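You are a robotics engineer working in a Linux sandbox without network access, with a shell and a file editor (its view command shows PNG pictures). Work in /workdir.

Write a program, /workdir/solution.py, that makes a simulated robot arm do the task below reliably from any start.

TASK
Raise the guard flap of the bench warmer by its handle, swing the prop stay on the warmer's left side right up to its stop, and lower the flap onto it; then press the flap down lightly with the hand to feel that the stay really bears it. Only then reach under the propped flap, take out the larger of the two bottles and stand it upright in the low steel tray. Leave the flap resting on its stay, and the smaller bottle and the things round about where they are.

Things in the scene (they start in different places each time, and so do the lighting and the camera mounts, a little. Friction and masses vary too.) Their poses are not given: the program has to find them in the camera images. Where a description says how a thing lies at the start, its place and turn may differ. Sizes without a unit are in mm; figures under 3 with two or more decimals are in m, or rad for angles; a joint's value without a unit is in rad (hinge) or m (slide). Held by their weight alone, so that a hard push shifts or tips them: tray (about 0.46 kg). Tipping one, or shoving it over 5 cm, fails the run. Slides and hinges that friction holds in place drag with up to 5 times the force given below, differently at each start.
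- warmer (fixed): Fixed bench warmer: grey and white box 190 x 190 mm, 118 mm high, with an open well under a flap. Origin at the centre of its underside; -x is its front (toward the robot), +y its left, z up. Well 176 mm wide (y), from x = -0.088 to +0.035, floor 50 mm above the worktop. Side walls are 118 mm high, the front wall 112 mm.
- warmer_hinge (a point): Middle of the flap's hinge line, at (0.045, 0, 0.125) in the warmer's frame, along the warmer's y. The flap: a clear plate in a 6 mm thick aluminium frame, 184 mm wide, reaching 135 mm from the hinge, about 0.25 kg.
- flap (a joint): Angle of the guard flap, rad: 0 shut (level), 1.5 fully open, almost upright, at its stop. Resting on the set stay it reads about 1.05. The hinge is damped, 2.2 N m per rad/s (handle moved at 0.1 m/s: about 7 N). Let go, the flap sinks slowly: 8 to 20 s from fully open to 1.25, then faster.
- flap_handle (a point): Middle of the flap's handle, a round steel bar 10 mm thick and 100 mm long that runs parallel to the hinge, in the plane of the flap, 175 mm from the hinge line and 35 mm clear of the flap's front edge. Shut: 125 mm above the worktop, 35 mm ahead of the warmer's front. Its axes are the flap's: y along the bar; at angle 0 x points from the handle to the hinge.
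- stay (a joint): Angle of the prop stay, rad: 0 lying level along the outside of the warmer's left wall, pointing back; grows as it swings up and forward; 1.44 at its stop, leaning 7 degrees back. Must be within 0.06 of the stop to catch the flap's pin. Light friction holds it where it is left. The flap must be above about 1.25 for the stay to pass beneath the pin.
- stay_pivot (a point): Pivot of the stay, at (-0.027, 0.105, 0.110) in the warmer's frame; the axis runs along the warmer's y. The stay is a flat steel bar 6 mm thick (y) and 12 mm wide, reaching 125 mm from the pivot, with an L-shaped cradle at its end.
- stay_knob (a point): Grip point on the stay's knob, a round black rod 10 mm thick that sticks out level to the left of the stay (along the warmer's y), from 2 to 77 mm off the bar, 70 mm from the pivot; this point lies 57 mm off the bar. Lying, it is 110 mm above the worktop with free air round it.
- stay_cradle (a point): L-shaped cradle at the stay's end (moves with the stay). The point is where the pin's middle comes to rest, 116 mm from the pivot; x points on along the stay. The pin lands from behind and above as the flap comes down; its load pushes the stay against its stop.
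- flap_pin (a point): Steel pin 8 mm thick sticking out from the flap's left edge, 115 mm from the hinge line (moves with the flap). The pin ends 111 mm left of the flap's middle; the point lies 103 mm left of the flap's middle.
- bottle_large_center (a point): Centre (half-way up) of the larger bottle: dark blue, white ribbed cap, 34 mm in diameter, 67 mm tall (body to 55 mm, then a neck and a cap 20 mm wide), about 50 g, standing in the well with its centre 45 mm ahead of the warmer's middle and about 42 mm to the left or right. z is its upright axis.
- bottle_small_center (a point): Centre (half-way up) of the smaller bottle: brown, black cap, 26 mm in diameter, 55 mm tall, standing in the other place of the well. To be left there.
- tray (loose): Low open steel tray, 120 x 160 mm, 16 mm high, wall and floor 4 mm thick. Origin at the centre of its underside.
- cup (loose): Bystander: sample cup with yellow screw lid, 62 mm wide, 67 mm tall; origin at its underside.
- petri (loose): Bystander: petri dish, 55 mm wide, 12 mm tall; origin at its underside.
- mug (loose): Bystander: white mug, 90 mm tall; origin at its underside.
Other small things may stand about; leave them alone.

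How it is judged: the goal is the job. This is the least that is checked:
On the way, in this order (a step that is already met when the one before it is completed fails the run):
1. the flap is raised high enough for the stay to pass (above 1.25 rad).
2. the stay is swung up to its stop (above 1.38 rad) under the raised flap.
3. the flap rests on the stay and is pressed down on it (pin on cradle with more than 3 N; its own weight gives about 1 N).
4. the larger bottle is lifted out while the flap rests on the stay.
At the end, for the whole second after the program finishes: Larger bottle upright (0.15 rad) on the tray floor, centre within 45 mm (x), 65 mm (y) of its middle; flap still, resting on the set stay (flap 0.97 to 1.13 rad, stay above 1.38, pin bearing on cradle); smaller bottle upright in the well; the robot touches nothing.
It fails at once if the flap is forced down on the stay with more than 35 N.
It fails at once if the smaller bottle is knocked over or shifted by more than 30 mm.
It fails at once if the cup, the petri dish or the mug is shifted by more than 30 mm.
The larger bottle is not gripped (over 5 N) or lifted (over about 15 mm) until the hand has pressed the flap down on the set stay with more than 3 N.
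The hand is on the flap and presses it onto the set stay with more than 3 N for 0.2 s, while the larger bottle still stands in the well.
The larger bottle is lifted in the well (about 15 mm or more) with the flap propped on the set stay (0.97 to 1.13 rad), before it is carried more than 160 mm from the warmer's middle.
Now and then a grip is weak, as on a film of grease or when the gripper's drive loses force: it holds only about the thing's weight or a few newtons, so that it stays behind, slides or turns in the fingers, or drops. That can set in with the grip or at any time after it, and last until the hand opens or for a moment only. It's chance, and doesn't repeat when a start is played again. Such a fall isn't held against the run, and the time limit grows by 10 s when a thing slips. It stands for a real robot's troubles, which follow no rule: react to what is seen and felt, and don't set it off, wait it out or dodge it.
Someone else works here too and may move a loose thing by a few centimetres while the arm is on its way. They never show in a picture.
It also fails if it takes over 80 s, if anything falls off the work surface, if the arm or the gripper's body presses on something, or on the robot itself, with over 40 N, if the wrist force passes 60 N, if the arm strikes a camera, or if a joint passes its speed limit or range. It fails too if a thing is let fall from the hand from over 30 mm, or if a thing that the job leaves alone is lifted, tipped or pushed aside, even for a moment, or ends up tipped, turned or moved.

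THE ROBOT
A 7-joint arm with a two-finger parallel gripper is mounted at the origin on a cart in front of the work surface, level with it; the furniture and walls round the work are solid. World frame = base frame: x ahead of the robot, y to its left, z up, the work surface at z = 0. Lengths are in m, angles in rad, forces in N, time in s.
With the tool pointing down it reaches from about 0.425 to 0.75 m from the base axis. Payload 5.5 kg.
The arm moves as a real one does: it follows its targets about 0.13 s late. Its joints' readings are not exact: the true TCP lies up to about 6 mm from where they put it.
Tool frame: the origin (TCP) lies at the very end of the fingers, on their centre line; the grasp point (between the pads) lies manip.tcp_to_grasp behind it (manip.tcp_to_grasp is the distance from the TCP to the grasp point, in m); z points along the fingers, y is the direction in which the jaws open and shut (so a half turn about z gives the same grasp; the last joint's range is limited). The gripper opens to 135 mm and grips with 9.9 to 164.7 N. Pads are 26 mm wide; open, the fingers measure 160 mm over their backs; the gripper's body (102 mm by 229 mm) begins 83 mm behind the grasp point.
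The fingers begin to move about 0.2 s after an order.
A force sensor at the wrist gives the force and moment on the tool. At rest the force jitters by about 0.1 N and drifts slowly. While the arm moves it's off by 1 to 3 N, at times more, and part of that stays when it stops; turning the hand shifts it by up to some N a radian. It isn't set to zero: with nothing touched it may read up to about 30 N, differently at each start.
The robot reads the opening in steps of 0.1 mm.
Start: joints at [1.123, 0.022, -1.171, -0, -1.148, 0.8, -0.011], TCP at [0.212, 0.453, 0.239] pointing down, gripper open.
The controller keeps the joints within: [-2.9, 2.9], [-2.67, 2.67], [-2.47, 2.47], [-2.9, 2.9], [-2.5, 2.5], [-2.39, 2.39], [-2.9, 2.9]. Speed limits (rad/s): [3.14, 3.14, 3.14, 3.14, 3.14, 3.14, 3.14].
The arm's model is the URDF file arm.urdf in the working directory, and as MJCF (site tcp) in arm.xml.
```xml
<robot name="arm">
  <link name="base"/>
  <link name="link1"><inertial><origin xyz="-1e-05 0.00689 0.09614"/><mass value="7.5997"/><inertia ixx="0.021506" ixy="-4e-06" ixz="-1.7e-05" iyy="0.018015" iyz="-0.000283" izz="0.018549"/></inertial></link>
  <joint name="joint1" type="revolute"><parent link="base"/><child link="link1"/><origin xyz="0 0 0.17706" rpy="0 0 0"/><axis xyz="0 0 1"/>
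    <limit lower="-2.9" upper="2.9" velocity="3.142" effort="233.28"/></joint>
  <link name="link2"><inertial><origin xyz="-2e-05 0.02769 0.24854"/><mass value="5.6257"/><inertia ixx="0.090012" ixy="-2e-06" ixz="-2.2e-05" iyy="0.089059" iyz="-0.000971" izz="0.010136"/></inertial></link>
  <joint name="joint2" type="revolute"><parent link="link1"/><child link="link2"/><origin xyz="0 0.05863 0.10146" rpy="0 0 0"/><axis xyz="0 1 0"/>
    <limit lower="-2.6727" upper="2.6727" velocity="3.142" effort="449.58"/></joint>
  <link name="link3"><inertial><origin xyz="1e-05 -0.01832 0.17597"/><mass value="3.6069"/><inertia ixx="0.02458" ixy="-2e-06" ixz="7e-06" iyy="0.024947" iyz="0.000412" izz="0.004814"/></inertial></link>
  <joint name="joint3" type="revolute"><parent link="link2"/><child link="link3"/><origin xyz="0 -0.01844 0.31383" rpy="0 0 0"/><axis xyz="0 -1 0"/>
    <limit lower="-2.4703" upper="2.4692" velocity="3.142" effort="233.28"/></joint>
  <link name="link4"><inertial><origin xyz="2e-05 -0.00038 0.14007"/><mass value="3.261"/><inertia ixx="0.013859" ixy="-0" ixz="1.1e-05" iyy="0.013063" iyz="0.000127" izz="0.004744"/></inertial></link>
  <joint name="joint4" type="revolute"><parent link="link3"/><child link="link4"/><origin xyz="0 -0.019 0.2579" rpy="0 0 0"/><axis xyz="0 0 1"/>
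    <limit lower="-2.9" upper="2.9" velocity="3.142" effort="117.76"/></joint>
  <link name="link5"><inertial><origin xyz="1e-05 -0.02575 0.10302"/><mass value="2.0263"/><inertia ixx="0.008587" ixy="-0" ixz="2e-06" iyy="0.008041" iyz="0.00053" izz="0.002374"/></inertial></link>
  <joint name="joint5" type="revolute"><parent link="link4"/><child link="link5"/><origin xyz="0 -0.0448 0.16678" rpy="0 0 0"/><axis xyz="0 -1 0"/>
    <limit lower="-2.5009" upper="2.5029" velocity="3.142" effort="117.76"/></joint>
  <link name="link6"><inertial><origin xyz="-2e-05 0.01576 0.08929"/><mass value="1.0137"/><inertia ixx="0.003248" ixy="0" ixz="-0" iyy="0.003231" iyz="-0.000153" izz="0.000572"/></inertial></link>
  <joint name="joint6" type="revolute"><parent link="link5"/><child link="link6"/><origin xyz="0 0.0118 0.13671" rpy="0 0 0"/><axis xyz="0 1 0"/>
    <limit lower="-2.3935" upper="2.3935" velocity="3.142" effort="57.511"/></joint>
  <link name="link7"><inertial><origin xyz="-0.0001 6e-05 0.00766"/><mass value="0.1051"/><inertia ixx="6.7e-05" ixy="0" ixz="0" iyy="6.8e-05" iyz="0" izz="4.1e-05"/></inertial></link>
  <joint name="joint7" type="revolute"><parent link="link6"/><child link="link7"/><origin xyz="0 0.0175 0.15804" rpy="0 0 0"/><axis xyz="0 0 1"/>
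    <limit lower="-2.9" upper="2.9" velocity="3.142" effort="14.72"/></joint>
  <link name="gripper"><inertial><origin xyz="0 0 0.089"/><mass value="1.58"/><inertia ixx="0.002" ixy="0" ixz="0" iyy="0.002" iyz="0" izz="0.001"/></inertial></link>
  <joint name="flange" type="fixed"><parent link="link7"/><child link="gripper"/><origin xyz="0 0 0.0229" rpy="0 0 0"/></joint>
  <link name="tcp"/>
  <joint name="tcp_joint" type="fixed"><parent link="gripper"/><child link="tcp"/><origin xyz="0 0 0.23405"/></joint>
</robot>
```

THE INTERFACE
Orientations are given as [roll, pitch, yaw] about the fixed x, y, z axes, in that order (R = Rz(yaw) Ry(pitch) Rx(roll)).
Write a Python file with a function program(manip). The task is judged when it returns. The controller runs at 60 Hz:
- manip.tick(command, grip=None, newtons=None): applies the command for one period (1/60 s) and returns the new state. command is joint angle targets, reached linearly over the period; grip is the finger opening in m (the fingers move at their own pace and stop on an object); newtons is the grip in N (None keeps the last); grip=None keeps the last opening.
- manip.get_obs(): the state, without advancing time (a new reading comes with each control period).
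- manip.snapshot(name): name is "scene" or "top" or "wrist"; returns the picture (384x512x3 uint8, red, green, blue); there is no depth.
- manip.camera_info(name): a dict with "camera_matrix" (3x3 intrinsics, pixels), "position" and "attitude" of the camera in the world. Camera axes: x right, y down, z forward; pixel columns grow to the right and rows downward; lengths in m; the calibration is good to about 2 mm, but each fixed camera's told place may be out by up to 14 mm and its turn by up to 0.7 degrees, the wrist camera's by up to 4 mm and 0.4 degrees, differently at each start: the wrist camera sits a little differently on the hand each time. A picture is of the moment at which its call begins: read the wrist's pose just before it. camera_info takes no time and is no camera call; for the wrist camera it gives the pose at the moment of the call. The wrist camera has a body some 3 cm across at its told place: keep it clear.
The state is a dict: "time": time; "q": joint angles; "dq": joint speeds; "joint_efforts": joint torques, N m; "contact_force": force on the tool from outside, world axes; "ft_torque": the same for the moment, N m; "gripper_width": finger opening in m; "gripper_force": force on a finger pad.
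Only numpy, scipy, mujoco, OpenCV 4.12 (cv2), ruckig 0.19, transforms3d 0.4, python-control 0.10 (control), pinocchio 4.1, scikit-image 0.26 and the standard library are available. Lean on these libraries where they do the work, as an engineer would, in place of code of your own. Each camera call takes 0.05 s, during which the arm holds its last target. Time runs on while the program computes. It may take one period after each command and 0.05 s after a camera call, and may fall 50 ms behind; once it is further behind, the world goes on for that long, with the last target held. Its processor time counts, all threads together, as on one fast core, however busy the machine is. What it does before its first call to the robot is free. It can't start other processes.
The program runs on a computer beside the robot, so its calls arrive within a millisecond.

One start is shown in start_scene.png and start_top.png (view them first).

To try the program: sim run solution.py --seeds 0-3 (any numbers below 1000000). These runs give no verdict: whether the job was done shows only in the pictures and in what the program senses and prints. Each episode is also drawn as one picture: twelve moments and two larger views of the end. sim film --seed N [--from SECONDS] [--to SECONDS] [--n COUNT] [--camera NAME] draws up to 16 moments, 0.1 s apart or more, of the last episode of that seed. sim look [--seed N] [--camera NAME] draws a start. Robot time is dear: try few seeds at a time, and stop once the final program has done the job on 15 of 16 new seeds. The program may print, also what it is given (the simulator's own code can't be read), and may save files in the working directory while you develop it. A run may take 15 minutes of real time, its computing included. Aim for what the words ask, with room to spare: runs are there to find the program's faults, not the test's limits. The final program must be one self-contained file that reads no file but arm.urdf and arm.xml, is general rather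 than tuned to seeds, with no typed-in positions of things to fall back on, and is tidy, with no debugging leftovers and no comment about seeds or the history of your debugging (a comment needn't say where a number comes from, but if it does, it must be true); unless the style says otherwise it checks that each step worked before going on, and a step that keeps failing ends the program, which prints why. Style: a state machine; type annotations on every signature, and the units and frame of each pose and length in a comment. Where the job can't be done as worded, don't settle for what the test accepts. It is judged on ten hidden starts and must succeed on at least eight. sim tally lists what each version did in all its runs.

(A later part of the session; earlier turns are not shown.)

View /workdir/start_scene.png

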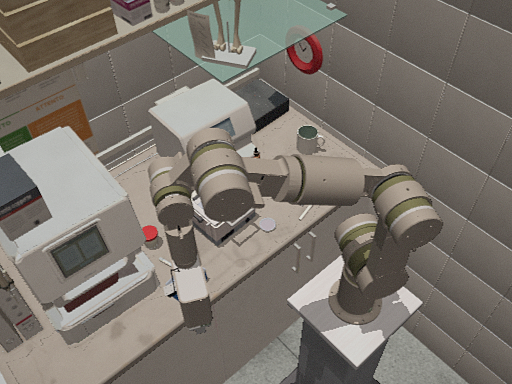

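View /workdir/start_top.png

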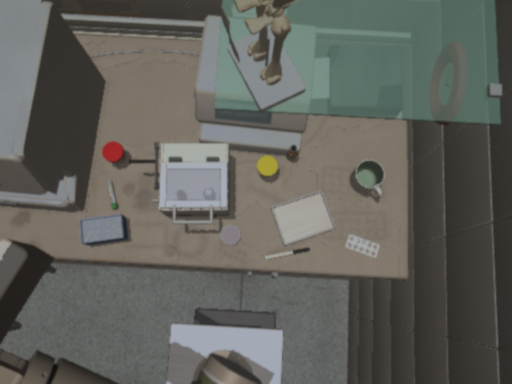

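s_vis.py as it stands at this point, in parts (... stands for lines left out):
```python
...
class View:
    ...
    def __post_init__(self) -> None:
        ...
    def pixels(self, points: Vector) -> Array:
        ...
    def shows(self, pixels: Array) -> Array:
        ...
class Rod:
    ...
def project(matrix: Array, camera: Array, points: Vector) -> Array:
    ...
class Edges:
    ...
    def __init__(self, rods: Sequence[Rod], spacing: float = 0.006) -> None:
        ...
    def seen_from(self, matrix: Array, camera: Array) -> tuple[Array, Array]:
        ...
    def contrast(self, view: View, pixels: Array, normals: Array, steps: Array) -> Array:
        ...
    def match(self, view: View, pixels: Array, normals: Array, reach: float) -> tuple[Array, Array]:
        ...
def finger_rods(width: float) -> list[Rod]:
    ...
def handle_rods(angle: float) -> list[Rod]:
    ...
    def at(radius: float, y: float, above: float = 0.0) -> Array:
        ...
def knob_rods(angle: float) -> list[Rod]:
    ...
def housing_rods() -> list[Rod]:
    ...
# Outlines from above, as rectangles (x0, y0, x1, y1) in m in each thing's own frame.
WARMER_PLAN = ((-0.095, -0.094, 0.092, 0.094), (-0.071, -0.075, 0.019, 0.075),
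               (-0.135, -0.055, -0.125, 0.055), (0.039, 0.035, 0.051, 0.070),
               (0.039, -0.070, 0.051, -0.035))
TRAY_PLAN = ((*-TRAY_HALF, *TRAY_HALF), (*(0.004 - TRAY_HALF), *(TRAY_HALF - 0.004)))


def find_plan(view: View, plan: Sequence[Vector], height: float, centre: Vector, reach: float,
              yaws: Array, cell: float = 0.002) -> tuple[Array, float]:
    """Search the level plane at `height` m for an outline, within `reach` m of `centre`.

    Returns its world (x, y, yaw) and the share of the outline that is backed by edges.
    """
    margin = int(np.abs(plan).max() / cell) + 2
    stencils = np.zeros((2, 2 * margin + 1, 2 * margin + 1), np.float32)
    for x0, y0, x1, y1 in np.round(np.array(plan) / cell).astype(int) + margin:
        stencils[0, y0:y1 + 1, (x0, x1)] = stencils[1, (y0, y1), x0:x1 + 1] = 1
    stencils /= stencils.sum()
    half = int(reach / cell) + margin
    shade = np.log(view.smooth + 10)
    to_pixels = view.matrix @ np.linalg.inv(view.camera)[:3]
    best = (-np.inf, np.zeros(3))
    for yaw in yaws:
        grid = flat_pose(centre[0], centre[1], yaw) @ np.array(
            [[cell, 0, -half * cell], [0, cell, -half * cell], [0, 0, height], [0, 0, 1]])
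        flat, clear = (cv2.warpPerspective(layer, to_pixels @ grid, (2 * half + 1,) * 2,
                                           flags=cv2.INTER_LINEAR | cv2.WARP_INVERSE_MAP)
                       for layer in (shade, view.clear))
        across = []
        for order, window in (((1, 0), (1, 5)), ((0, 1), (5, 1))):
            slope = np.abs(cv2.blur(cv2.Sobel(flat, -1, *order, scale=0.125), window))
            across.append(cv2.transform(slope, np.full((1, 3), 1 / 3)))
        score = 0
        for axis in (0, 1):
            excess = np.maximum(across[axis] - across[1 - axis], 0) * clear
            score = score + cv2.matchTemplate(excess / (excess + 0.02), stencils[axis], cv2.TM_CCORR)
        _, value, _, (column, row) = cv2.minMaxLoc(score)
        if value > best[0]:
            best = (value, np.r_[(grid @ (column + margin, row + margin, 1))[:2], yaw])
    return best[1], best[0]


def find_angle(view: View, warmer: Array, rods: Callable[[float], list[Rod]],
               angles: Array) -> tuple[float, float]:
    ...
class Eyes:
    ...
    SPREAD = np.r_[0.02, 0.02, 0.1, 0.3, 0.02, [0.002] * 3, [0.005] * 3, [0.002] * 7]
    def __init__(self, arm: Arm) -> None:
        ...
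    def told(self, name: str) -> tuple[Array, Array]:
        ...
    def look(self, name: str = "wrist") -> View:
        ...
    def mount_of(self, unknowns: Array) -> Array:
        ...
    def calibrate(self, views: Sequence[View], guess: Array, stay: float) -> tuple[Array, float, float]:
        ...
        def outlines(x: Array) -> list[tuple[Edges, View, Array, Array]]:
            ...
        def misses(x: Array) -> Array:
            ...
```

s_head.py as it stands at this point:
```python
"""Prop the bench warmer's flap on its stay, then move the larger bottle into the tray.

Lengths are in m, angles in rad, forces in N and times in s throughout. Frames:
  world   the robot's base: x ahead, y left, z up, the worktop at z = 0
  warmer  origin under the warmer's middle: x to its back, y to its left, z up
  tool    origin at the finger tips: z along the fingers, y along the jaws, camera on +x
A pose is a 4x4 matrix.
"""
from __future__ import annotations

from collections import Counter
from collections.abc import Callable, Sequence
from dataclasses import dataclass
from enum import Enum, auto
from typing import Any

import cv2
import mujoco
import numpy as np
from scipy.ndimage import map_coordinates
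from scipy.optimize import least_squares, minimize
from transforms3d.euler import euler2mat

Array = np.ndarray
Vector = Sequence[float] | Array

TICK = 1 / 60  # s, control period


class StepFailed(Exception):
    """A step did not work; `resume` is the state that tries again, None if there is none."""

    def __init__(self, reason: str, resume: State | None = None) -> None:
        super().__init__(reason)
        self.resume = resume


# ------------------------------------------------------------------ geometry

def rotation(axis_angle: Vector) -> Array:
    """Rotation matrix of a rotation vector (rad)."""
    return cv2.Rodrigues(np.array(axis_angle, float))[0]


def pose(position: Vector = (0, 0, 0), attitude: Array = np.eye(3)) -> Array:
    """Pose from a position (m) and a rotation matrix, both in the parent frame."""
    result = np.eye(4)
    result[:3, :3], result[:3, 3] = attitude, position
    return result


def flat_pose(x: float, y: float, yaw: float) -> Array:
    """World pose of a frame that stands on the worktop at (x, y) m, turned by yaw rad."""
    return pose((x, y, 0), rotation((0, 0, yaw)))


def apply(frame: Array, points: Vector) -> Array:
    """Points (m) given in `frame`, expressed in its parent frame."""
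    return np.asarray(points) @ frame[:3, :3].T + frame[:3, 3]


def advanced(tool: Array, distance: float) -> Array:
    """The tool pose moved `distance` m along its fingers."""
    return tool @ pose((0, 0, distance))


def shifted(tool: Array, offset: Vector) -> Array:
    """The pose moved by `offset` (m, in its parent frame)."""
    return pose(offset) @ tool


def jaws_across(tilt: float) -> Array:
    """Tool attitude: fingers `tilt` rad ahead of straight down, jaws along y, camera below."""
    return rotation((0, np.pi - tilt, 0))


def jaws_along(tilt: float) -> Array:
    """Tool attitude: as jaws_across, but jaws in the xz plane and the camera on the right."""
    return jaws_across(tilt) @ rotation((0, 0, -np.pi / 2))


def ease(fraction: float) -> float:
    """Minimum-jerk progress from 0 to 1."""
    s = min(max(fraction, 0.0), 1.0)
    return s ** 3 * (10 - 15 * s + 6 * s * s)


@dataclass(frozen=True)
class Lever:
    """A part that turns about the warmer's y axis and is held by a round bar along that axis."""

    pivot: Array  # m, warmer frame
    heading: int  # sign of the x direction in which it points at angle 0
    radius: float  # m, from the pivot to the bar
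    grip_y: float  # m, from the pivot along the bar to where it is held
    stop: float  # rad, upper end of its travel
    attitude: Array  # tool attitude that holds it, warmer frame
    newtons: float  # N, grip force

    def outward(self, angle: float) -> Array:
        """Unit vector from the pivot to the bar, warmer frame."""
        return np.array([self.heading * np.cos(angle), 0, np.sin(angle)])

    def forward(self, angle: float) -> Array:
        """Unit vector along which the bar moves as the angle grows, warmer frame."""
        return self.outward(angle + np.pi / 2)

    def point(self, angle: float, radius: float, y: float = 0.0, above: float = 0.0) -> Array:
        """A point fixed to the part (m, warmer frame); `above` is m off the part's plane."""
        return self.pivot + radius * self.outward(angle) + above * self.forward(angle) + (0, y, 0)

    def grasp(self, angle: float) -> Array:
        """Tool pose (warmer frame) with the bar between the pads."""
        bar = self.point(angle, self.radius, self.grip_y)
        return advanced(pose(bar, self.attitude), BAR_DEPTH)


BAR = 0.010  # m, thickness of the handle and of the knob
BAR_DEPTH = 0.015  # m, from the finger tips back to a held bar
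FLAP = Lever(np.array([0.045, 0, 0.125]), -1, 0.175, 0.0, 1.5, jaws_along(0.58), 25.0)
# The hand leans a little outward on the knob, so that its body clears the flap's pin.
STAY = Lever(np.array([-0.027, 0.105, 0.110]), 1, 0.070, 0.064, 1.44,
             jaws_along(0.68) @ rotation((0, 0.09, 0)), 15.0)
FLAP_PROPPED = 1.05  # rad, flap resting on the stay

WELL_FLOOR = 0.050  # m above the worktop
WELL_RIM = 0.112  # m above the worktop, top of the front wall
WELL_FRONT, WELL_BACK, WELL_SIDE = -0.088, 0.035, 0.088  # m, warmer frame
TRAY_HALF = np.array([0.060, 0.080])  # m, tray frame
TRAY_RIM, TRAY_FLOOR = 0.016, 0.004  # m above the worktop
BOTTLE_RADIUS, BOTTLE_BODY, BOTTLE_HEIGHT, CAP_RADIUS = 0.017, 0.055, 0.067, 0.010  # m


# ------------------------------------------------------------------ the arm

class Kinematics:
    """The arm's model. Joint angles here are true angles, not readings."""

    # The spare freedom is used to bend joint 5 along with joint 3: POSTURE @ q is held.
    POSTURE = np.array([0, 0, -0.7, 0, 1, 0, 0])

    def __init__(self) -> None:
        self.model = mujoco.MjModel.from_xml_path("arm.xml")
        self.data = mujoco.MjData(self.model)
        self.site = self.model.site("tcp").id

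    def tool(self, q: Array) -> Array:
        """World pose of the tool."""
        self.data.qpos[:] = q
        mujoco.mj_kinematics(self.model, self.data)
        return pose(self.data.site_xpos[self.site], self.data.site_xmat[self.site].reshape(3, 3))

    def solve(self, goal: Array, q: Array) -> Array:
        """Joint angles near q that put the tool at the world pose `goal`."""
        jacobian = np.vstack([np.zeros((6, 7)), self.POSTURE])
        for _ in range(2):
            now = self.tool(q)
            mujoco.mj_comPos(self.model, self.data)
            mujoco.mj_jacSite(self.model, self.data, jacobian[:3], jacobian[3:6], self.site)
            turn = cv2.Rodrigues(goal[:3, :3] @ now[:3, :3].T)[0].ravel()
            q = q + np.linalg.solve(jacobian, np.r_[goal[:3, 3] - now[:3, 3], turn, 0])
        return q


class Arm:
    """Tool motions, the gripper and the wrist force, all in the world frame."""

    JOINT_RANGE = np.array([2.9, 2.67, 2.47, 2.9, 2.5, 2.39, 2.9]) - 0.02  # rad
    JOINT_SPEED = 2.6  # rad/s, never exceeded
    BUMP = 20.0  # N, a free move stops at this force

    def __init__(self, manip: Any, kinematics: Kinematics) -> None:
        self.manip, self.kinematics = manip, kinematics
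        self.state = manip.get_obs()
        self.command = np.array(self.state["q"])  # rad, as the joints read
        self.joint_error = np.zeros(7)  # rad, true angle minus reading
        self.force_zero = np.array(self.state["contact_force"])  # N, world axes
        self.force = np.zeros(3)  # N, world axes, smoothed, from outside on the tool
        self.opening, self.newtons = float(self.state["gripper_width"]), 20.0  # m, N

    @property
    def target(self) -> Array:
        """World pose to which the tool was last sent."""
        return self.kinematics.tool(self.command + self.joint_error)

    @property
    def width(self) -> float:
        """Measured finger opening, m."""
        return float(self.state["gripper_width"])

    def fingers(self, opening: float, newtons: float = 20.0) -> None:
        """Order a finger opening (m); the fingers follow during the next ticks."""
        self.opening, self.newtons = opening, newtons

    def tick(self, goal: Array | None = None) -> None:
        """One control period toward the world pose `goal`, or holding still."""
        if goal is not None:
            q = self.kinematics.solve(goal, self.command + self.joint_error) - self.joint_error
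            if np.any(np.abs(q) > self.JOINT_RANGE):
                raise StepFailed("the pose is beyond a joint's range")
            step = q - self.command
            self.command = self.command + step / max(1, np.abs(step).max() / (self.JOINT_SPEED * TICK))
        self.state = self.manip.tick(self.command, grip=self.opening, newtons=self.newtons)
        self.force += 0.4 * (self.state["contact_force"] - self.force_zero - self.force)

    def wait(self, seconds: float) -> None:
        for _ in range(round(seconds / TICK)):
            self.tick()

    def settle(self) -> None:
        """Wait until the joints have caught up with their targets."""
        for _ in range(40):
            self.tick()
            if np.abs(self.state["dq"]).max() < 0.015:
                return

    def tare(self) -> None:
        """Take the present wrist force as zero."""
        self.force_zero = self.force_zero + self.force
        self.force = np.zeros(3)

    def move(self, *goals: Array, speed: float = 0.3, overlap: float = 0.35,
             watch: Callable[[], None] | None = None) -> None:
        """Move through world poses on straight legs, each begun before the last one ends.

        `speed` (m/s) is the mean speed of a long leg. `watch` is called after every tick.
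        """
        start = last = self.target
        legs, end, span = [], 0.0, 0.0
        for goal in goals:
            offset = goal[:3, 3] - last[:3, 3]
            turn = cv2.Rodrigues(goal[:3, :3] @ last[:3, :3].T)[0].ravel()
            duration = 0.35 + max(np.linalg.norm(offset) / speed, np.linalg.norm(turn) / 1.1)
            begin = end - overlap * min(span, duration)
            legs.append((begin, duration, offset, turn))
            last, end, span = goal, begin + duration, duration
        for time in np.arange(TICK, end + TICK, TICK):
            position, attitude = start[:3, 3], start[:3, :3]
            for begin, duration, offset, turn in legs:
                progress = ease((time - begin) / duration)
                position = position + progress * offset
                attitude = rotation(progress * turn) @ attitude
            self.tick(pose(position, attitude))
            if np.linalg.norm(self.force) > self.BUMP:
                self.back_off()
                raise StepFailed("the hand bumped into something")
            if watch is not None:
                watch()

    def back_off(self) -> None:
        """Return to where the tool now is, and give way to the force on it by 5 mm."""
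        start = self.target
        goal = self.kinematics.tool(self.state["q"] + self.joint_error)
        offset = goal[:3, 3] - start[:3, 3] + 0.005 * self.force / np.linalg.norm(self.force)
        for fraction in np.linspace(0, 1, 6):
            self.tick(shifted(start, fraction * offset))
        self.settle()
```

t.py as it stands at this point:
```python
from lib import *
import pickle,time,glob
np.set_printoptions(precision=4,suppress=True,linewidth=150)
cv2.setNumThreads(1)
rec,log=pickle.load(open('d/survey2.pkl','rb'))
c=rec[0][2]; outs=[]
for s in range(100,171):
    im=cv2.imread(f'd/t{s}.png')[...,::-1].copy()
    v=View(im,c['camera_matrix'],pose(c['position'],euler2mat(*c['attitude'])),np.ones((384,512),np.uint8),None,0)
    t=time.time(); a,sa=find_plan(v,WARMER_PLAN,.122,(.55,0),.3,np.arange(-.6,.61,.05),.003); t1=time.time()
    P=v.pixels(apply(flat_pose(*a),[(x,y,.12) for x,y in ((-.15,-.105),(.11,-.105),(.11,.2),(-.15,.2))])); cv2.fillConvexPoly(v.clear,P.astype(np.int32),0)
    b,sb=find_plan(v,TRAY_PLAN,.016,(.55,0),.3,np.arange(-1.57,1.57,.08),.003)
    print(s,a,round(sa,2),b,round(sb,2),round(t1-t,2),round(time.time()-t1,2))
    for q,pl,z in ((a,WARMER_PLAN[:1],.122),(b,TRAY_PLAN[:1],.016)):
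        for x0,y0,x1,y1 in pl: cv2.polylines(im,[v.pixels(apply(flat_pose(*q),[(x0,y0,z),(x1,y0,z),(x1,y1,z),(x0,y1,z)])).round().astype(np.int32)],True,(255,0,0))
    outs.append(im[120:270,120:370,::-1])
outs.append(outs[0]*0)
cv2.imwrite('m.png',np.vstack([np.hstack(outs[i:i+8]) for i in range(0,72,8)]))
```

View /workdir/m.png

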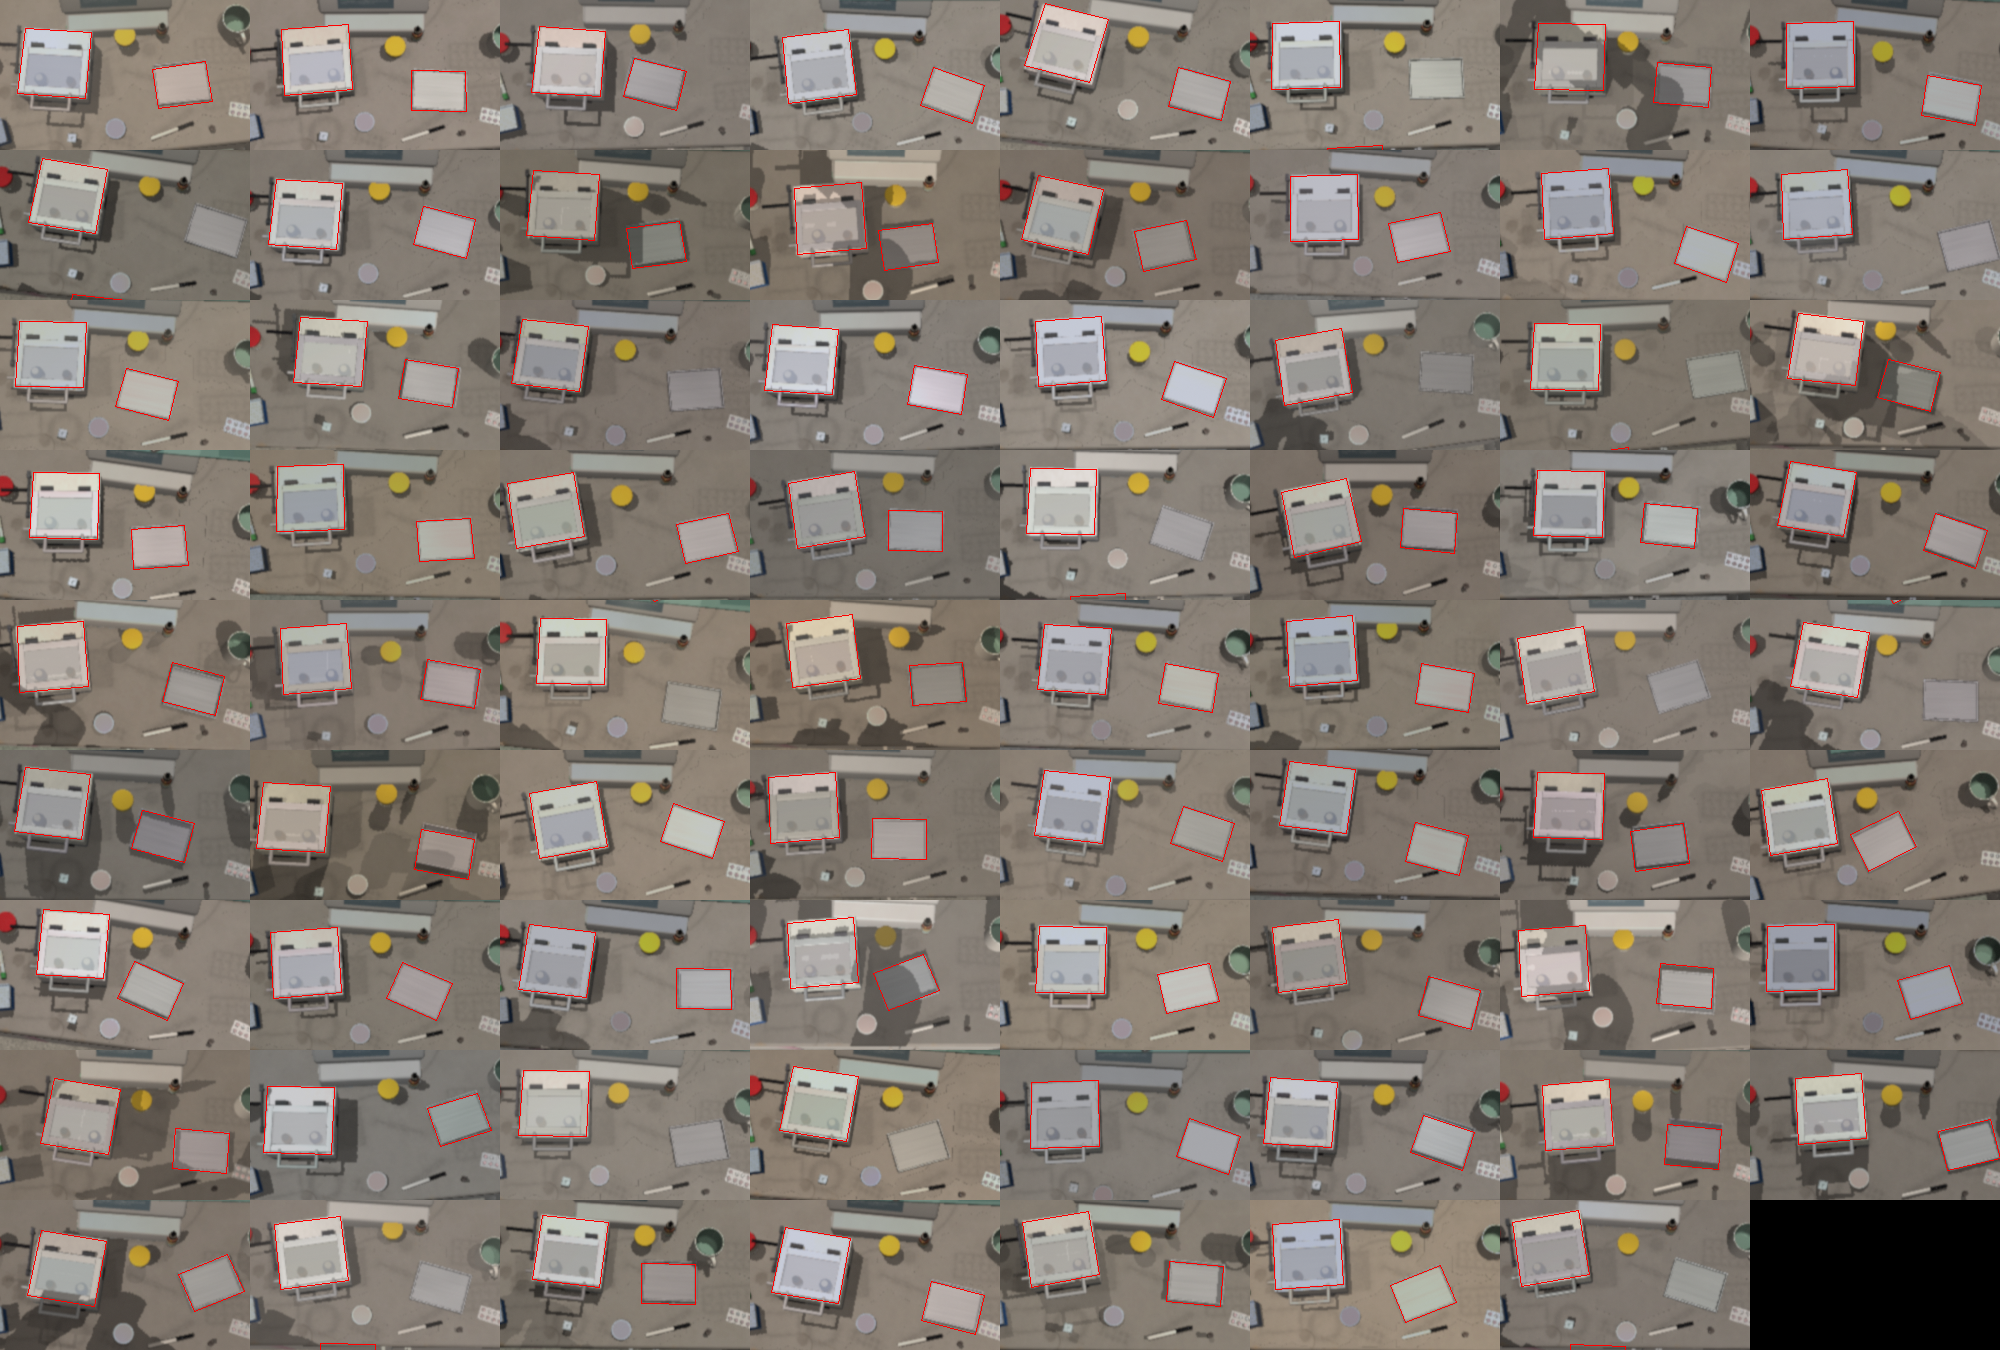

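```bash
cd /workdir; cat > s_job.py <<'E'
# ------------------------------------------------------------------ the job

class State(Enum):
    SURVEY = auto()
    RAISE_FLAP = auto()
    SET_STAY = auto()
    LOWER_AND_PRESS = auto()
    PICK_BOTTLE = auto()
    PLACE_BOTTLE = auto()
    CHECK_RESULT = auto()
    DONE = auto()


class Hold:
    """The hand on a lever's bar. It follows the bar's arc and gives way to forces off that arc."""

    YIELD = 0.0004  # m/s per N
    SLACK = 2.5  # N, ignored as sensor error
    PLAY = 0.008  # m, most that the hand may leave the expected arc

    def __init__(self, arm: Arm, warmer: Array, lever: Lever, angle: float) -> None:
        self.arm, self.warmer, self.lever, self.angle = arm, warmer, lever, angle
        self.offset = np.zeros(3)  # m, warmer frame

    @property
    def force(self) -> Array:
        """Force on the hand (N, warmer frame)."""
        return self.arm.force @ self.warmer[:3, :3]

    def resistance(self, sign: float) -> float:
        """Force (N) against turning the lever up (sign 1) or down (sign -1)."""
        return float(-sign * self.force @ self.lever.forward(self.angle))

    def tick(self, along_arc: bool = False) -> None:
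        force, forward = self.force, self.lever.forward(self.angle)
        if not along_arc:
            force = force - (force @ forward) * forward
        size = np.linalg.norm(force)
        if size > self.SLACK:
            self.offset += force * (1 - self.SLACK / size) * self.YIELD * TICK
            self.offset = np.clip(self.offset, -self.PLAY, self.PLAY)
        self.arm.tick(self.warmer @ shifted(self.lever.grasp(self.angle), self.offset))

    def check(self) -> None:
        if abs(self.arm.width - BAR) > 0.004:
            raise StepFailed(f"the bar is not in the grip (opening {self.arm.width * 1000:.0f} mm)")
        if np.linalg.norm(self.force) > 35:
            raise StepFailed("the lever is stuck")

    def close(self) -> None:
        self.arm.tare()
        self.arm.fingers(0.0, self.lever.newtons)
        for count in range(70):
            self.tick(along_arc=True)
            if count > 26 and self.arm.width < BAR + 0.001:
                break
        self.check()

    def turn_to(self, angle: float, speed: float) -> None:
        """Turn the lever to `angle` rad at a mean bar speed of `speed` m/s."""
        start = self.angle
        count = round((0.3 + abs(angle - start) * self.lever.radius / speed) / TICK)
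        for fraction in np.linspace(0, 1, count):
            self.angle = start + (angle - start) * (1 - np.cos(np.pi * fraction)) / 2
            self.tick()
            self.check()

    def turn_until_blocked(self, limit: float, speed: float, newtons: float) -> bool:
        """Creep toward `limit` rad at `speed` m/s until the lever resists with `newtons` N."""
        sign = np.sign(limit - self.angle)
        while sign * (limit - self.angle) > 0:
            if self.resistance(sign) > newtons:
                return True
            self.angle += sign * speed * TICK / self.lever.radius
            self.tick()
            self.check()
        return False

    def release(self, opening: float) -> None:
        self.arm.fingers(opening)
        for _ in range(20):
            self.tick(along_arc=True)


class Job:
    """The state machine. Each state does one step, checks it and names the next state."""

    ATTEMPTS = 4  # failures of one state that end the program
    STANDOFF = 0.065  # m, back along the fingers from a grasp
    BAR_OPENING = 0.036  # m
    BOTTLE_OPENING = 0.051  # m, leaves the same play to the bottle and to the well's wall
    BOTTLE_TILT = 0.63  # rad, the hand's lean that clears both the flap and the front wall
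    BOTTLE_GRIP = 0.043  # m above the bottle's base

    def __init__(self, manip: Any, kinematics: Kinematics) -> None:
        self.arm = Arm(manip, kinematics)
        self.eyes = Eyes(self.arm)
        self.warmer = np.eye(4)  # world pose, set by the survey
        self.tray = np.zeros(3)  # world x, y (m) and yaw (rad), set by the survey
        self.flap = self.stay = 0.0  # rad, as last known

    def run(self) -> None:
        steps = {State.SURVEY: self.survey, State.RAISE_FLAP: self.raise_flap,
                 State.SET_STAY: self.set_stay, State.LOWER_AND_PRESS: self.lower_and_press,
                 State.PICK_BOTTLE: self.pick_bottle, State.PLACE_BOTTLE: self.place_bottle,
                 State.CHECK_RESULT: self.check_result}
        state, failures = State.SURVEY, Counter()
        while state is not State.DONE:
            try:
                state = steps[state]()
            except StepFailed as failure:
                failures[state] += 1
                print(f"{self.arm.state['time']:.1f} s: {state.name} failed: {failure}")
                if failure.resume is None or failures[state] >= self.ATTEMPTS:
                    print("Giving up.")
                    return
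                state = failure.resume
        print(f"{self.arm.state['time']:.1f} s: done.")

    def look_from(self, *goals: Array) -> View:
        """Move through world poses, come to rest and take a wrist picture."""
        self.arm.move(*goals)
        self.arm.settle()
        return self.eyes.look()

    def standoff(self, lever: Lever, angle: float) -> Array:
        """World pose from which the hand goes straight onto a lever's bar."""
        return self.warmer @ advanced(lever.grasp(angle), -self.STANDOFF)

    def survey(self) -> State:
        top = self.eyes.look("top")
        guess, score = find_plan(top, WARMER_PLAN, 0.122, REACH_MIDDLE, REACH_HALF, np.arange(-0.8, 0.81, 0.04), 0.003)
        if score < 0.35:
            raise StepFailed("the warmer is not in the top picture", State.SURVEY)
        rough = flat_pose(*guess)
        footprint = [(x, y, 0.12) for x, y in ((-0.14, -0.1), (0.1, -0.1), (0.1, 0.2), (-0.14, 0.2))]
        cv2.fillConvexPoly(top.clear, top.pixels(apply(rough, footprint)).astype(np.int32), 0)
        self.tray, score = find_plan(top, TRAY_PLAN, TRAY_RIM, REACH_MIDDLE, REACH_HALF, np.arange(-1.6, 1.6, 0.08), 0.003)
        if score < 0.3:
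            raise StepFailed("the tray is not in the top picture", State.SURVEY)

        views = [self.look_from(rough @ pose((-0.010, 0.035, 0.240), jaws_across(0.2)))]
        self.arm.fingers(0.1)
        views.append(self.look_from(rough @ pose((-0.030, 0.110, 0.230), jaws_along(0.4))))
        views.append(self.look_from(rough @ pose((-0.130, 0.040, 0.200), FLAP.attitude)))
        guess, _ = find_plan(views[0], WARMER_PLAN, 0.124, guess, (0.04, 0.04), guess[2] + np.arange(-0.1, 0.11, 0.02))
        stay, _ = find_angle(views[0], flat_pose(*guess), knob_rods, np.arange(0, 0.7, 0.03))
        self.warmer, self.stay, support = self.eyes.calibrate(views, guess, stay)
        if support < 0.4:
            raise StepFailed("the wrist pictures do not agree on the warmer's place", State.SURVEY)
        self.arm.fingers(self.BAR_OPENING)
        return State.RAISE_FLAP

    def reach_handle(self) -> float:
        """Open the fingers round the flap's handle, wherever it has sunk to. Returns its angle."""
        self.arm.fingers(self.BAR_OPENING + 0.014 * (self.flap > 0.2))
        route = [self.standoff(FLAP, self.flap)]
        beside = (np.linalg.inv(self.warmer) @ self.arm.target)[1, 3]
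        if beside > STAY.pivot[1]:
            route[:0] = [advanced(self.arm.target, -0.04),
                         self.warmer @ pose((*apply(np.linalg.inv(self.warmer), route[0][:3, 3]) + (0, beside, 0),), STAY.attitude)]
        view = self.look_from(*route)
        angles = np.arange(max(self.flap - 0.7, 0), min(self.flap + 0.15, FLAP.stop), 0.008)
        self.flap, score = find_angle(view, self.warmer, handle_rods, angles)
        print('flap',self.flap,score) #DBG
        if score < 0.2:
            raise StepFailed("the flap's handle is not in the picture")
        grasp = self.warmer @ FLAP.grasp(self.flap)
        self.arm.move(advanced(grasp, -0.04), grasp, speed=0.15, overlap=0.6)
        self.arm.settle()
        return self.flap

    def raise_flap(self) -> State:
        hold = Hold(self.arm, self.warmer, FLAP, self.reach_handle())
        try:
            hold.close()
            hold.turn_to(max(hold.angle, FLAP.stop - 0.025), 0.075)
            hold.turn_to(hold.angle, 0.075)
            b=hold.turn_until_blocked(FLAP.stop + 0.02, 0.006, 5.0)
            print('raised',b,hold.angle,hold.offset) #DBG
        except StepFailed as failure:
            raise StepFailed(str(failure), State.RAISE_FLAP) from None
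        finally:
            hold.release(self.BAR_OPENING)
            self.flap = hold.angle
        return State.SET_STAY

    def set_stay(self) -> State:
        clear = advanced(self.arm.target, -0.05)
        beside = shifted(clear, self.warmer[:3, 1] * (STAY.pivot[1] + STAY.grip_y))
        beside[:3, :3] = self.warmer[:3, :3] @ STAY.attitude
        view = self.look_from(clear, beside, self.standoff(STAY, self.stay))
        print('stay',self.stay,find_angle(view, self.warmer, knob_rods, np.arange(0,1.45,.02))) #DBG
        self.arm.move(self.warmer @ STAY.grasp(self.stay), speed=0.15)
        self.arm.settle()
        hold = Hold(self.arm, self.warmer, STAY, self.stay)
        try:
            hold.close()
            hold.turn_to(max(hold.angle, STAY.stop - 0.07), 0.075)
            hold.turn_to(hold.angle, 0.075)
            b=hold.turn_until_blocked(STAY.stop + 0.1, 0.006, 7.0)
            print('stay set',b,hold.angle,hold.offset) #DBG
        finally:
            hold.release(self.BAR_OPENING)
            self.stay = hold.angle
        self.flap -= 0.1
        return State.LOWER_AND_PRESS

    def lower_and_press(self) -> State:
        hold = Hold(self.arm, self.warmer, FLAP, self.reach_handle())
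        try:
            hold.close()
            hold.turn_to(min(hold.angle, FLAP_PROPPED + 0.035), 0.045)
            hold.turn_to(hold.angle, 0.075)
            b=hold.turn_until_blocked(FLAP_PROPPED - 0.06, 0.003, 6.0)
            for _ in range(40): hold.tick()
            print('pressed',b,hold.angle,hold.offset,hold.resistance(-1)) #DBG
        finally:
            hold.release(self.BAR_OPENING)
            self.flap = hold.angle
        self.arm.move(advanced(self.arm.target, -0.06))
        return State.PICK_BOTTLE

    def pick_bottle(self) -> State:
        self.arm.fingers(self.BOTTLE_OPENING)
        att=jaws_across(self.BOTTLE_TILT)
        view=self.look_from(self.warmer@pose((-.15,0,.29),att),self.warmer@pose((-.11,0,.19),att))
        im=view.smooth; blue=(im[...,2]-im[...,0]>12)&(im[...,2]>1.4*im[...,0])
        def n(y):
            u,v=view.pixels(apply(self.warmer,(-.055,y,.098))).astype(int); return blue[v-20:v+20,u-20:u+20].sum()
        y=max((.042,-.042),key=n); print(n(.042),n(-.042))
        g=self.warmer@advanced(pose((-.045,y,WELL_FLOOR+self.BOTTLE_GRIP),att),.0115)
        self.look_from(advanced(g,-.075))
        self.arm.move(g,speed=.1); self.arm.settle(); self.arm.fingers(0,25); self.arm.wait(.6); self.eyes.look()
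        self.arm.move(shifted(g,self.warmer[:3,:3]@(-.012,0,.074)),speed=.08); self.arm.settle(); self.eyes.look()
        return State.PLACE_BOTTLE

    def place_bottle(self) -> State:
        g=self.arm.target; a=shifted(g,self.warmer[:3,:3]@(-.07,0,.003))
        att=jaws_across(self.BOTTLE_TILT)
        t=advanced(pose((*self.tray[:2],TRAY_FLOOR+self.BOTTLE_GRIP),att),.0115)
        b=shifted(t,(0,0,a[2,3]-t[2,3]))
        self.look_from(a,b)
        view=self.look_from(shifted(t,(0,0,.04)))
        print(self.tray,find_plan(view,TRAY_PLAN,TRAY_RIM,self.tray,(.08,.08),self.tray[2]+np.arange(-.4,.41,.04)))
        self.arm.move(shifted(t,(0,0,.008))); self.arm.settle(); self.arm.tare()
        for z in np.arange(.008,-.008,-.008/60):
            self.arm.tick(shifted(t,(0,0,z)))
            if self.arm.force[2]>2.5: break
        print('down',z); self.arm.wait(.3)
        self.arm.fingers(.07); self.arm.wait(.5)
        self.look_from(advanced(self.arm.target,-.09)); self.eyes.look('top')
        return State.DONE

    def check_result(self) -> State:
        return State.DONE


def program(manip: Any) -> None:
    cv2.setNumThreads(1)
    Job(manip, Kinematics()).run()
E
python - <<'E'
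s=open('s_vis.py').read()
s=s.replace('''centre: Vector, reach: float,
              yaws''','''centre: Vector, reach: Vector,
              yaws''').replace('''within `reach` m of `centre`.

    Returns its world (x, y, yaw)''','''turned by one of `yaws` rad.

    It lies within `reach` (m, world x and y) of `centre`. Returns its world (x, y, yaw)
   ''')
s=s.replace("half = int(reach / cell) + margin","half = int(np.hypot(*reach) / cell) + margin\n    cells = np.arange(margin - half, half - margin + 1) * cell")
s=s.replace('''        _, value, _, (column, row) = cv2.minMaxLoc(score)''','''        cos, sin = np.cos(yaw) * cells, np.sin(yaw) * cells
        allowed = (np.abs(cos - sin[:, None]) < reach[0]) & (np.abs(sin + cos[:, None]) < reach[1])
        _, value, _, (column, row) = cv2.minMaxLoc(score, allowed.astype(np.uint8))''')
open('s_vis.py','w').write(s)
s=open('s_head.py').read()
s=s.replace('''BOTTLE_RADIUS,''','''REACH_MIDDLE, REACH_HALF = (0.57, 0.0), (0.19, 0.36)  # m, world: the bench within the arm's reach
BOTTLE_RADIUS,''',1)
open('s_head.py','w').write(s)
E
cat > devtail.py <<'E'


_program=program
def program(manip):
    import pickle,sys,traceback
    np.set_printoptions(precision=4,suppress=True,linewidth=150)
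    log=[];rec=[];J={}
    class P:
        tcp_to_grasp=manip.tcp_to_grasp
        def __getattr__(s,n): return getattr(manip,n)
        def tick(s,c,grip=None,newtons=None):
            o=manip.tick(c,grip=grip,newtons=newtons); f=sys._getframe(2); names=[]
            while f and len(names)<4: names.append(f.f_code.co_name); f=f.f_back
            log.append((np.array(c),o,grip,J['j'].arm.force.copy(),names)); return o
    look=Eyes.look
    def lk(s,name='wrist'):
        v=look(s,name); rec.append((name,s.arm.state['time'],v.image,v.matrix,v.camera,v.clear.copy(),v.q,v.width,sys._getframe(2).f_code.co_name)); return v
    Eyes.look=lk
    cal=Eyes.calibrate
    def cl(s,views,guess,stay):
        r=cal(s,views,guess,stay); print('cal',guess,stay,'->',r[0][:2,3],np.arctan2(r[0][1,0],r[0][0,0]).round(4),np.round(r[1:],3),(s.mount-s.told_mount)[:3,3],s.arm.joint_error); return r
    Eyes.calibrate=cl
    run=Job.run
    def rn(s): J['j']=s; run(s)
    Job.run=rn
    try: _program(P())
    except Exception: print(traceback.format_exc())
    Eyes.look=look;Eyes.calibrate=cal;Job.run=run
    j=J['j']; name='r%05d'%(abs(int(log[0][1]['contact_force'][0]*1e5))%100000); print('saved',name)
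    pickle.dump(dict(rec=rec,log=log,warmer=j.warmer,tray=j.tray,mount=j.eyes.mount,told=j.eyes.told_mount,je=j.arm.joint_error),open(f'd/{name}.pkl','wb'))
E
cat > mk.sh <<'E'
cat s_head.py s_vis.py s_job.py > solution.py; cat solution.py devtail.py > dev.py
E
sh mk.sh
cat > t.py <<'E'
from solution import *
import pickle,time,glob
np.set_printoptions(precision=4,suppress=True,linewidth=150)
cv2.setNumThreads(1)
rec,log=pickle.load(open('d/survey2.pkl','rb'))
c=rec[0][2]; outs=[]
for s in range(100,171):
    im=cv2.imread(f'd/t{s}.png')[...,::-1].copy()
    v=View(im,c['camera_matrix'],pose(c['position'],euler2mat(*c['attitude'])),np.ones((384,512),np.uint8),None,0)
    t=time.time(); a,sa=find_plan(v,WARMER_PLAN,.122,REACH_MIDDLE,REACH_HALF,np.arange(-.8,.81,.04),.003); t1=time.time()
    P=v.pixels(apply(flat_pose(*a),[(x,y,.12) for x,y in ((-.14,-.1),(.1,-.1),(.1,.2),(-.14,.2))])); cv2.fillConvexPoly(v.clear,P.astype(np.int32),0)
    b,sb=find_plan(v,TRAY_PLAN,.016,REACH_MIDDLE,REACH_HALF,np.arange(-1.6,1.6,.08),.003)
    outs.append(np.r_[a,sa,b,sb,time.time()-t])
o=np.array(outs);print(o.min(0),o.max(0))
class Mp:
    def get_obs(s): return rec[2][1]
    def camera_info(s,n): return rec[2][2]
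k=Kinematics(); arm=Arm(Mp(),k); e=Eyes(arm); views=[]
for r in [r for r in rec if r[0]=='wrist'][1:6]:
    Mp.get_obs=lambda s:r[1]; Mp.snapshot=lambda s,n:r[3]; views.append(e.look())
t=time.time(); g,sc=find_plan(views[0],WARMER_PLAN,.124,(.56,.12),(.04,.04),np.arange(-.25,0,.02)); print(g,sc,time.time()-t)
t=time.time(); print(e.calibrate([views[0],views[3],views[4]],g,.2),time.time()-t,arm.joint_error,(e.mount-e.told_mount)[:3,3])
for v in views: t=time.time(); print(find_angle(v,flat_pose(*g),knob_rods,np.arange(0,1.4,.02)),find_angle(v,flat_pose(*g),handle_rods,np.arange(0,.8,.008)),time.time()-t)
# joint ranges over the spread of warmer poses
q0=np.array(rec[0][1]['q']); Q=[]
for x in (.53,.61):
 for y in (.1,.19):
  for yaw in (-.25,.2):
    W=flat_pose(x,y,yaw); q=q0
    for P in [W@pose((-.01,.035,.24),jaws_across(.2)),W@FLAP.grasp(0),W@advanced(FLAP.grasp(0),-.065),W@FLAP.grasp(1.5),W@STAY.grasp(0),W@pose((-.15,0,.29),jaws_across(.63)),W@pose((-.04,-.04,.083),jaws_across(.63)),W@pose((-.12,-.04,.16),jaws_across(.63)),pose((.45,-.1,.04),jaws_across(.63))]:
        S=k.tool(q); rv=cv2.Rodrigues(P[:3,:3]@S[:3,:3].T)[0].ravel()
        for f in np.linspace(0,1,50): q=k.solve(pose(S[:3,3]*(1-f)+f*P[:3,3],rotation(rv*f)@S[:3,:3]),q)
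        Q.append(np.r_[q,k.data.xpos[6]])
Q=np.array(Q).reshape(8,-1,10); print(Q.min(0)); print(Q.max(0))
E
python t.py
```

```text
[ 0.5382  0.103  -0.28    0.5148  0.4339 -0.2905 -0.48    0.4323  0.361 ] [0.6172 0.2095 0.16   0.7483 0.7273 0.0277 0.4    0.774  0.4713]
[ 0.5563  0.1226 -0.15  ] 0.4980602264404297 0.04190540313720703
(array([[ 0.989 ,  0.1479,  0.    ,  0.555 ],
       [-0.1479,  0.989 ,  0.    ,  0.1236],
       [ 0.    ,  0.    ,  1.    ,  0.    ],
       [ 0.    ,  0.    ,  0.    ,  1.    ]]), 0.2531515200115239, 0.713166144200627) 0.14960289001464844 [-0.     -0.0006  0.001  -0.0007 -0.0002  0.0002  0.0008] [ 0.0013  0.0007 -0.0003]
(0.0, np.float64(0.011962301028605503)) (0.016, np.float64(0.6378157627048148)) 0.06610393524169922
(0.0, np.float64(0.0)) (0.624, np.float64(0.5721757509480793)) 0.06478285789489746
(0.06, np.float64(0.308787286909549)) (0.776, np.float64(0.39660114491358395)) 0.06421995162963867
(0.14, np.float64(0.4360840711460966)) (0.76, np.float64(0.48256678250907475)) 0.0640099048614502
(0.18, np.float64(0.5819498139468011)) (0.0, np.float64(0.3791688078690607)) 0.06462907791137695
[[ 0.2122 -0.1141 -1.3004 -0.1427 -1.2384  0.5172  0.0116  0.4367  0.0987  0.6467]
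 [ 0.0445 -0.7848 -2.1266 -0.5764 -1.8167 -0.606  -1.7447  0.1895  0.0134  0.458 ]
 [ 0.0156 -0.9778 -2.0771 -0.5808 -1.782  -0.3966 -1.7533  0.1542  0.0062  0.5122]
 [ 0.1194 -0.3669 -1.5126 -0.4688 -1.3869  0.0295 -1.6476  0.35    0.0456  0.6334]
 [ 0.7525 -0.0624 -1.7988 -0.6895 -1.5872 -0.5808 -0.7766  0.2983  0.2495  0.4285]
 [-0.0038 -0.9872 -1.8355 -0.6655 -1.6129 -0.041  -0.1695  0.1447  0.0044  0.6236]
 [-0.1271 -0.4611 -2.0595 -0.6252 -1.7697 -0.8281 -0.4025  0.2551 -0.0127  0.4143]
 [-0.3238 -0.8768 -2.0867 -0.6255 -1.7887 -0.529  -0.497   0.1772 -0.0284  0.4904]
 [-0.7734 -0.4688 -2.206   0.5151 -1.8722 -0.8832 -0.9695  0.1937 -0.11    0.3668]]
[[ 0.5255  0.25   -0.9722 -0.0025 -1.0086  0.7557  0.7355  0.5359  0.2313  0.649 ]
 [ 1.1625 -0.124  -1.7477  0.0954 -1.5515 -0.1868 -0.1114  0.2841  0.2709  0.4691]
 [ 1.2736 -0.2336 -1.7174  0.1044 -1.5303  0.0364 -0.1007  0.2496  0.2799  0.5235]
 [ 0.7191  0.0096 -1.2476  0.0451 -1.2014  0.2817 -0.678   0.4363  0.2227  0.6416]
 [ 1.0472  0.5285 -1.1325 -0.5267 -1.1208  0.186  -0.181   0.4707  0.4336  0.4308]
 [ 1.3294 -0.3067 -1.5503  0.1202 -1.4133  0.3852  1.3615  0.239   0.2806  0.6354]
 [ 0.9528 -0.0439 -1.7818  0.2329 -1.5753 -0.4564  1.3683  0.344   0.2148  0.4284]
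 [ 1.21   -0.2828 -1.8068  0.305  -1.5928 -0.1049  1.4339  0.2657  0.2356  0.5055]
 [-0.7734 -0.4688 -2.206   0.5151 -1.8722 -0.8832 -0.9695  0.1938 -0.1099  0.3668]]
```

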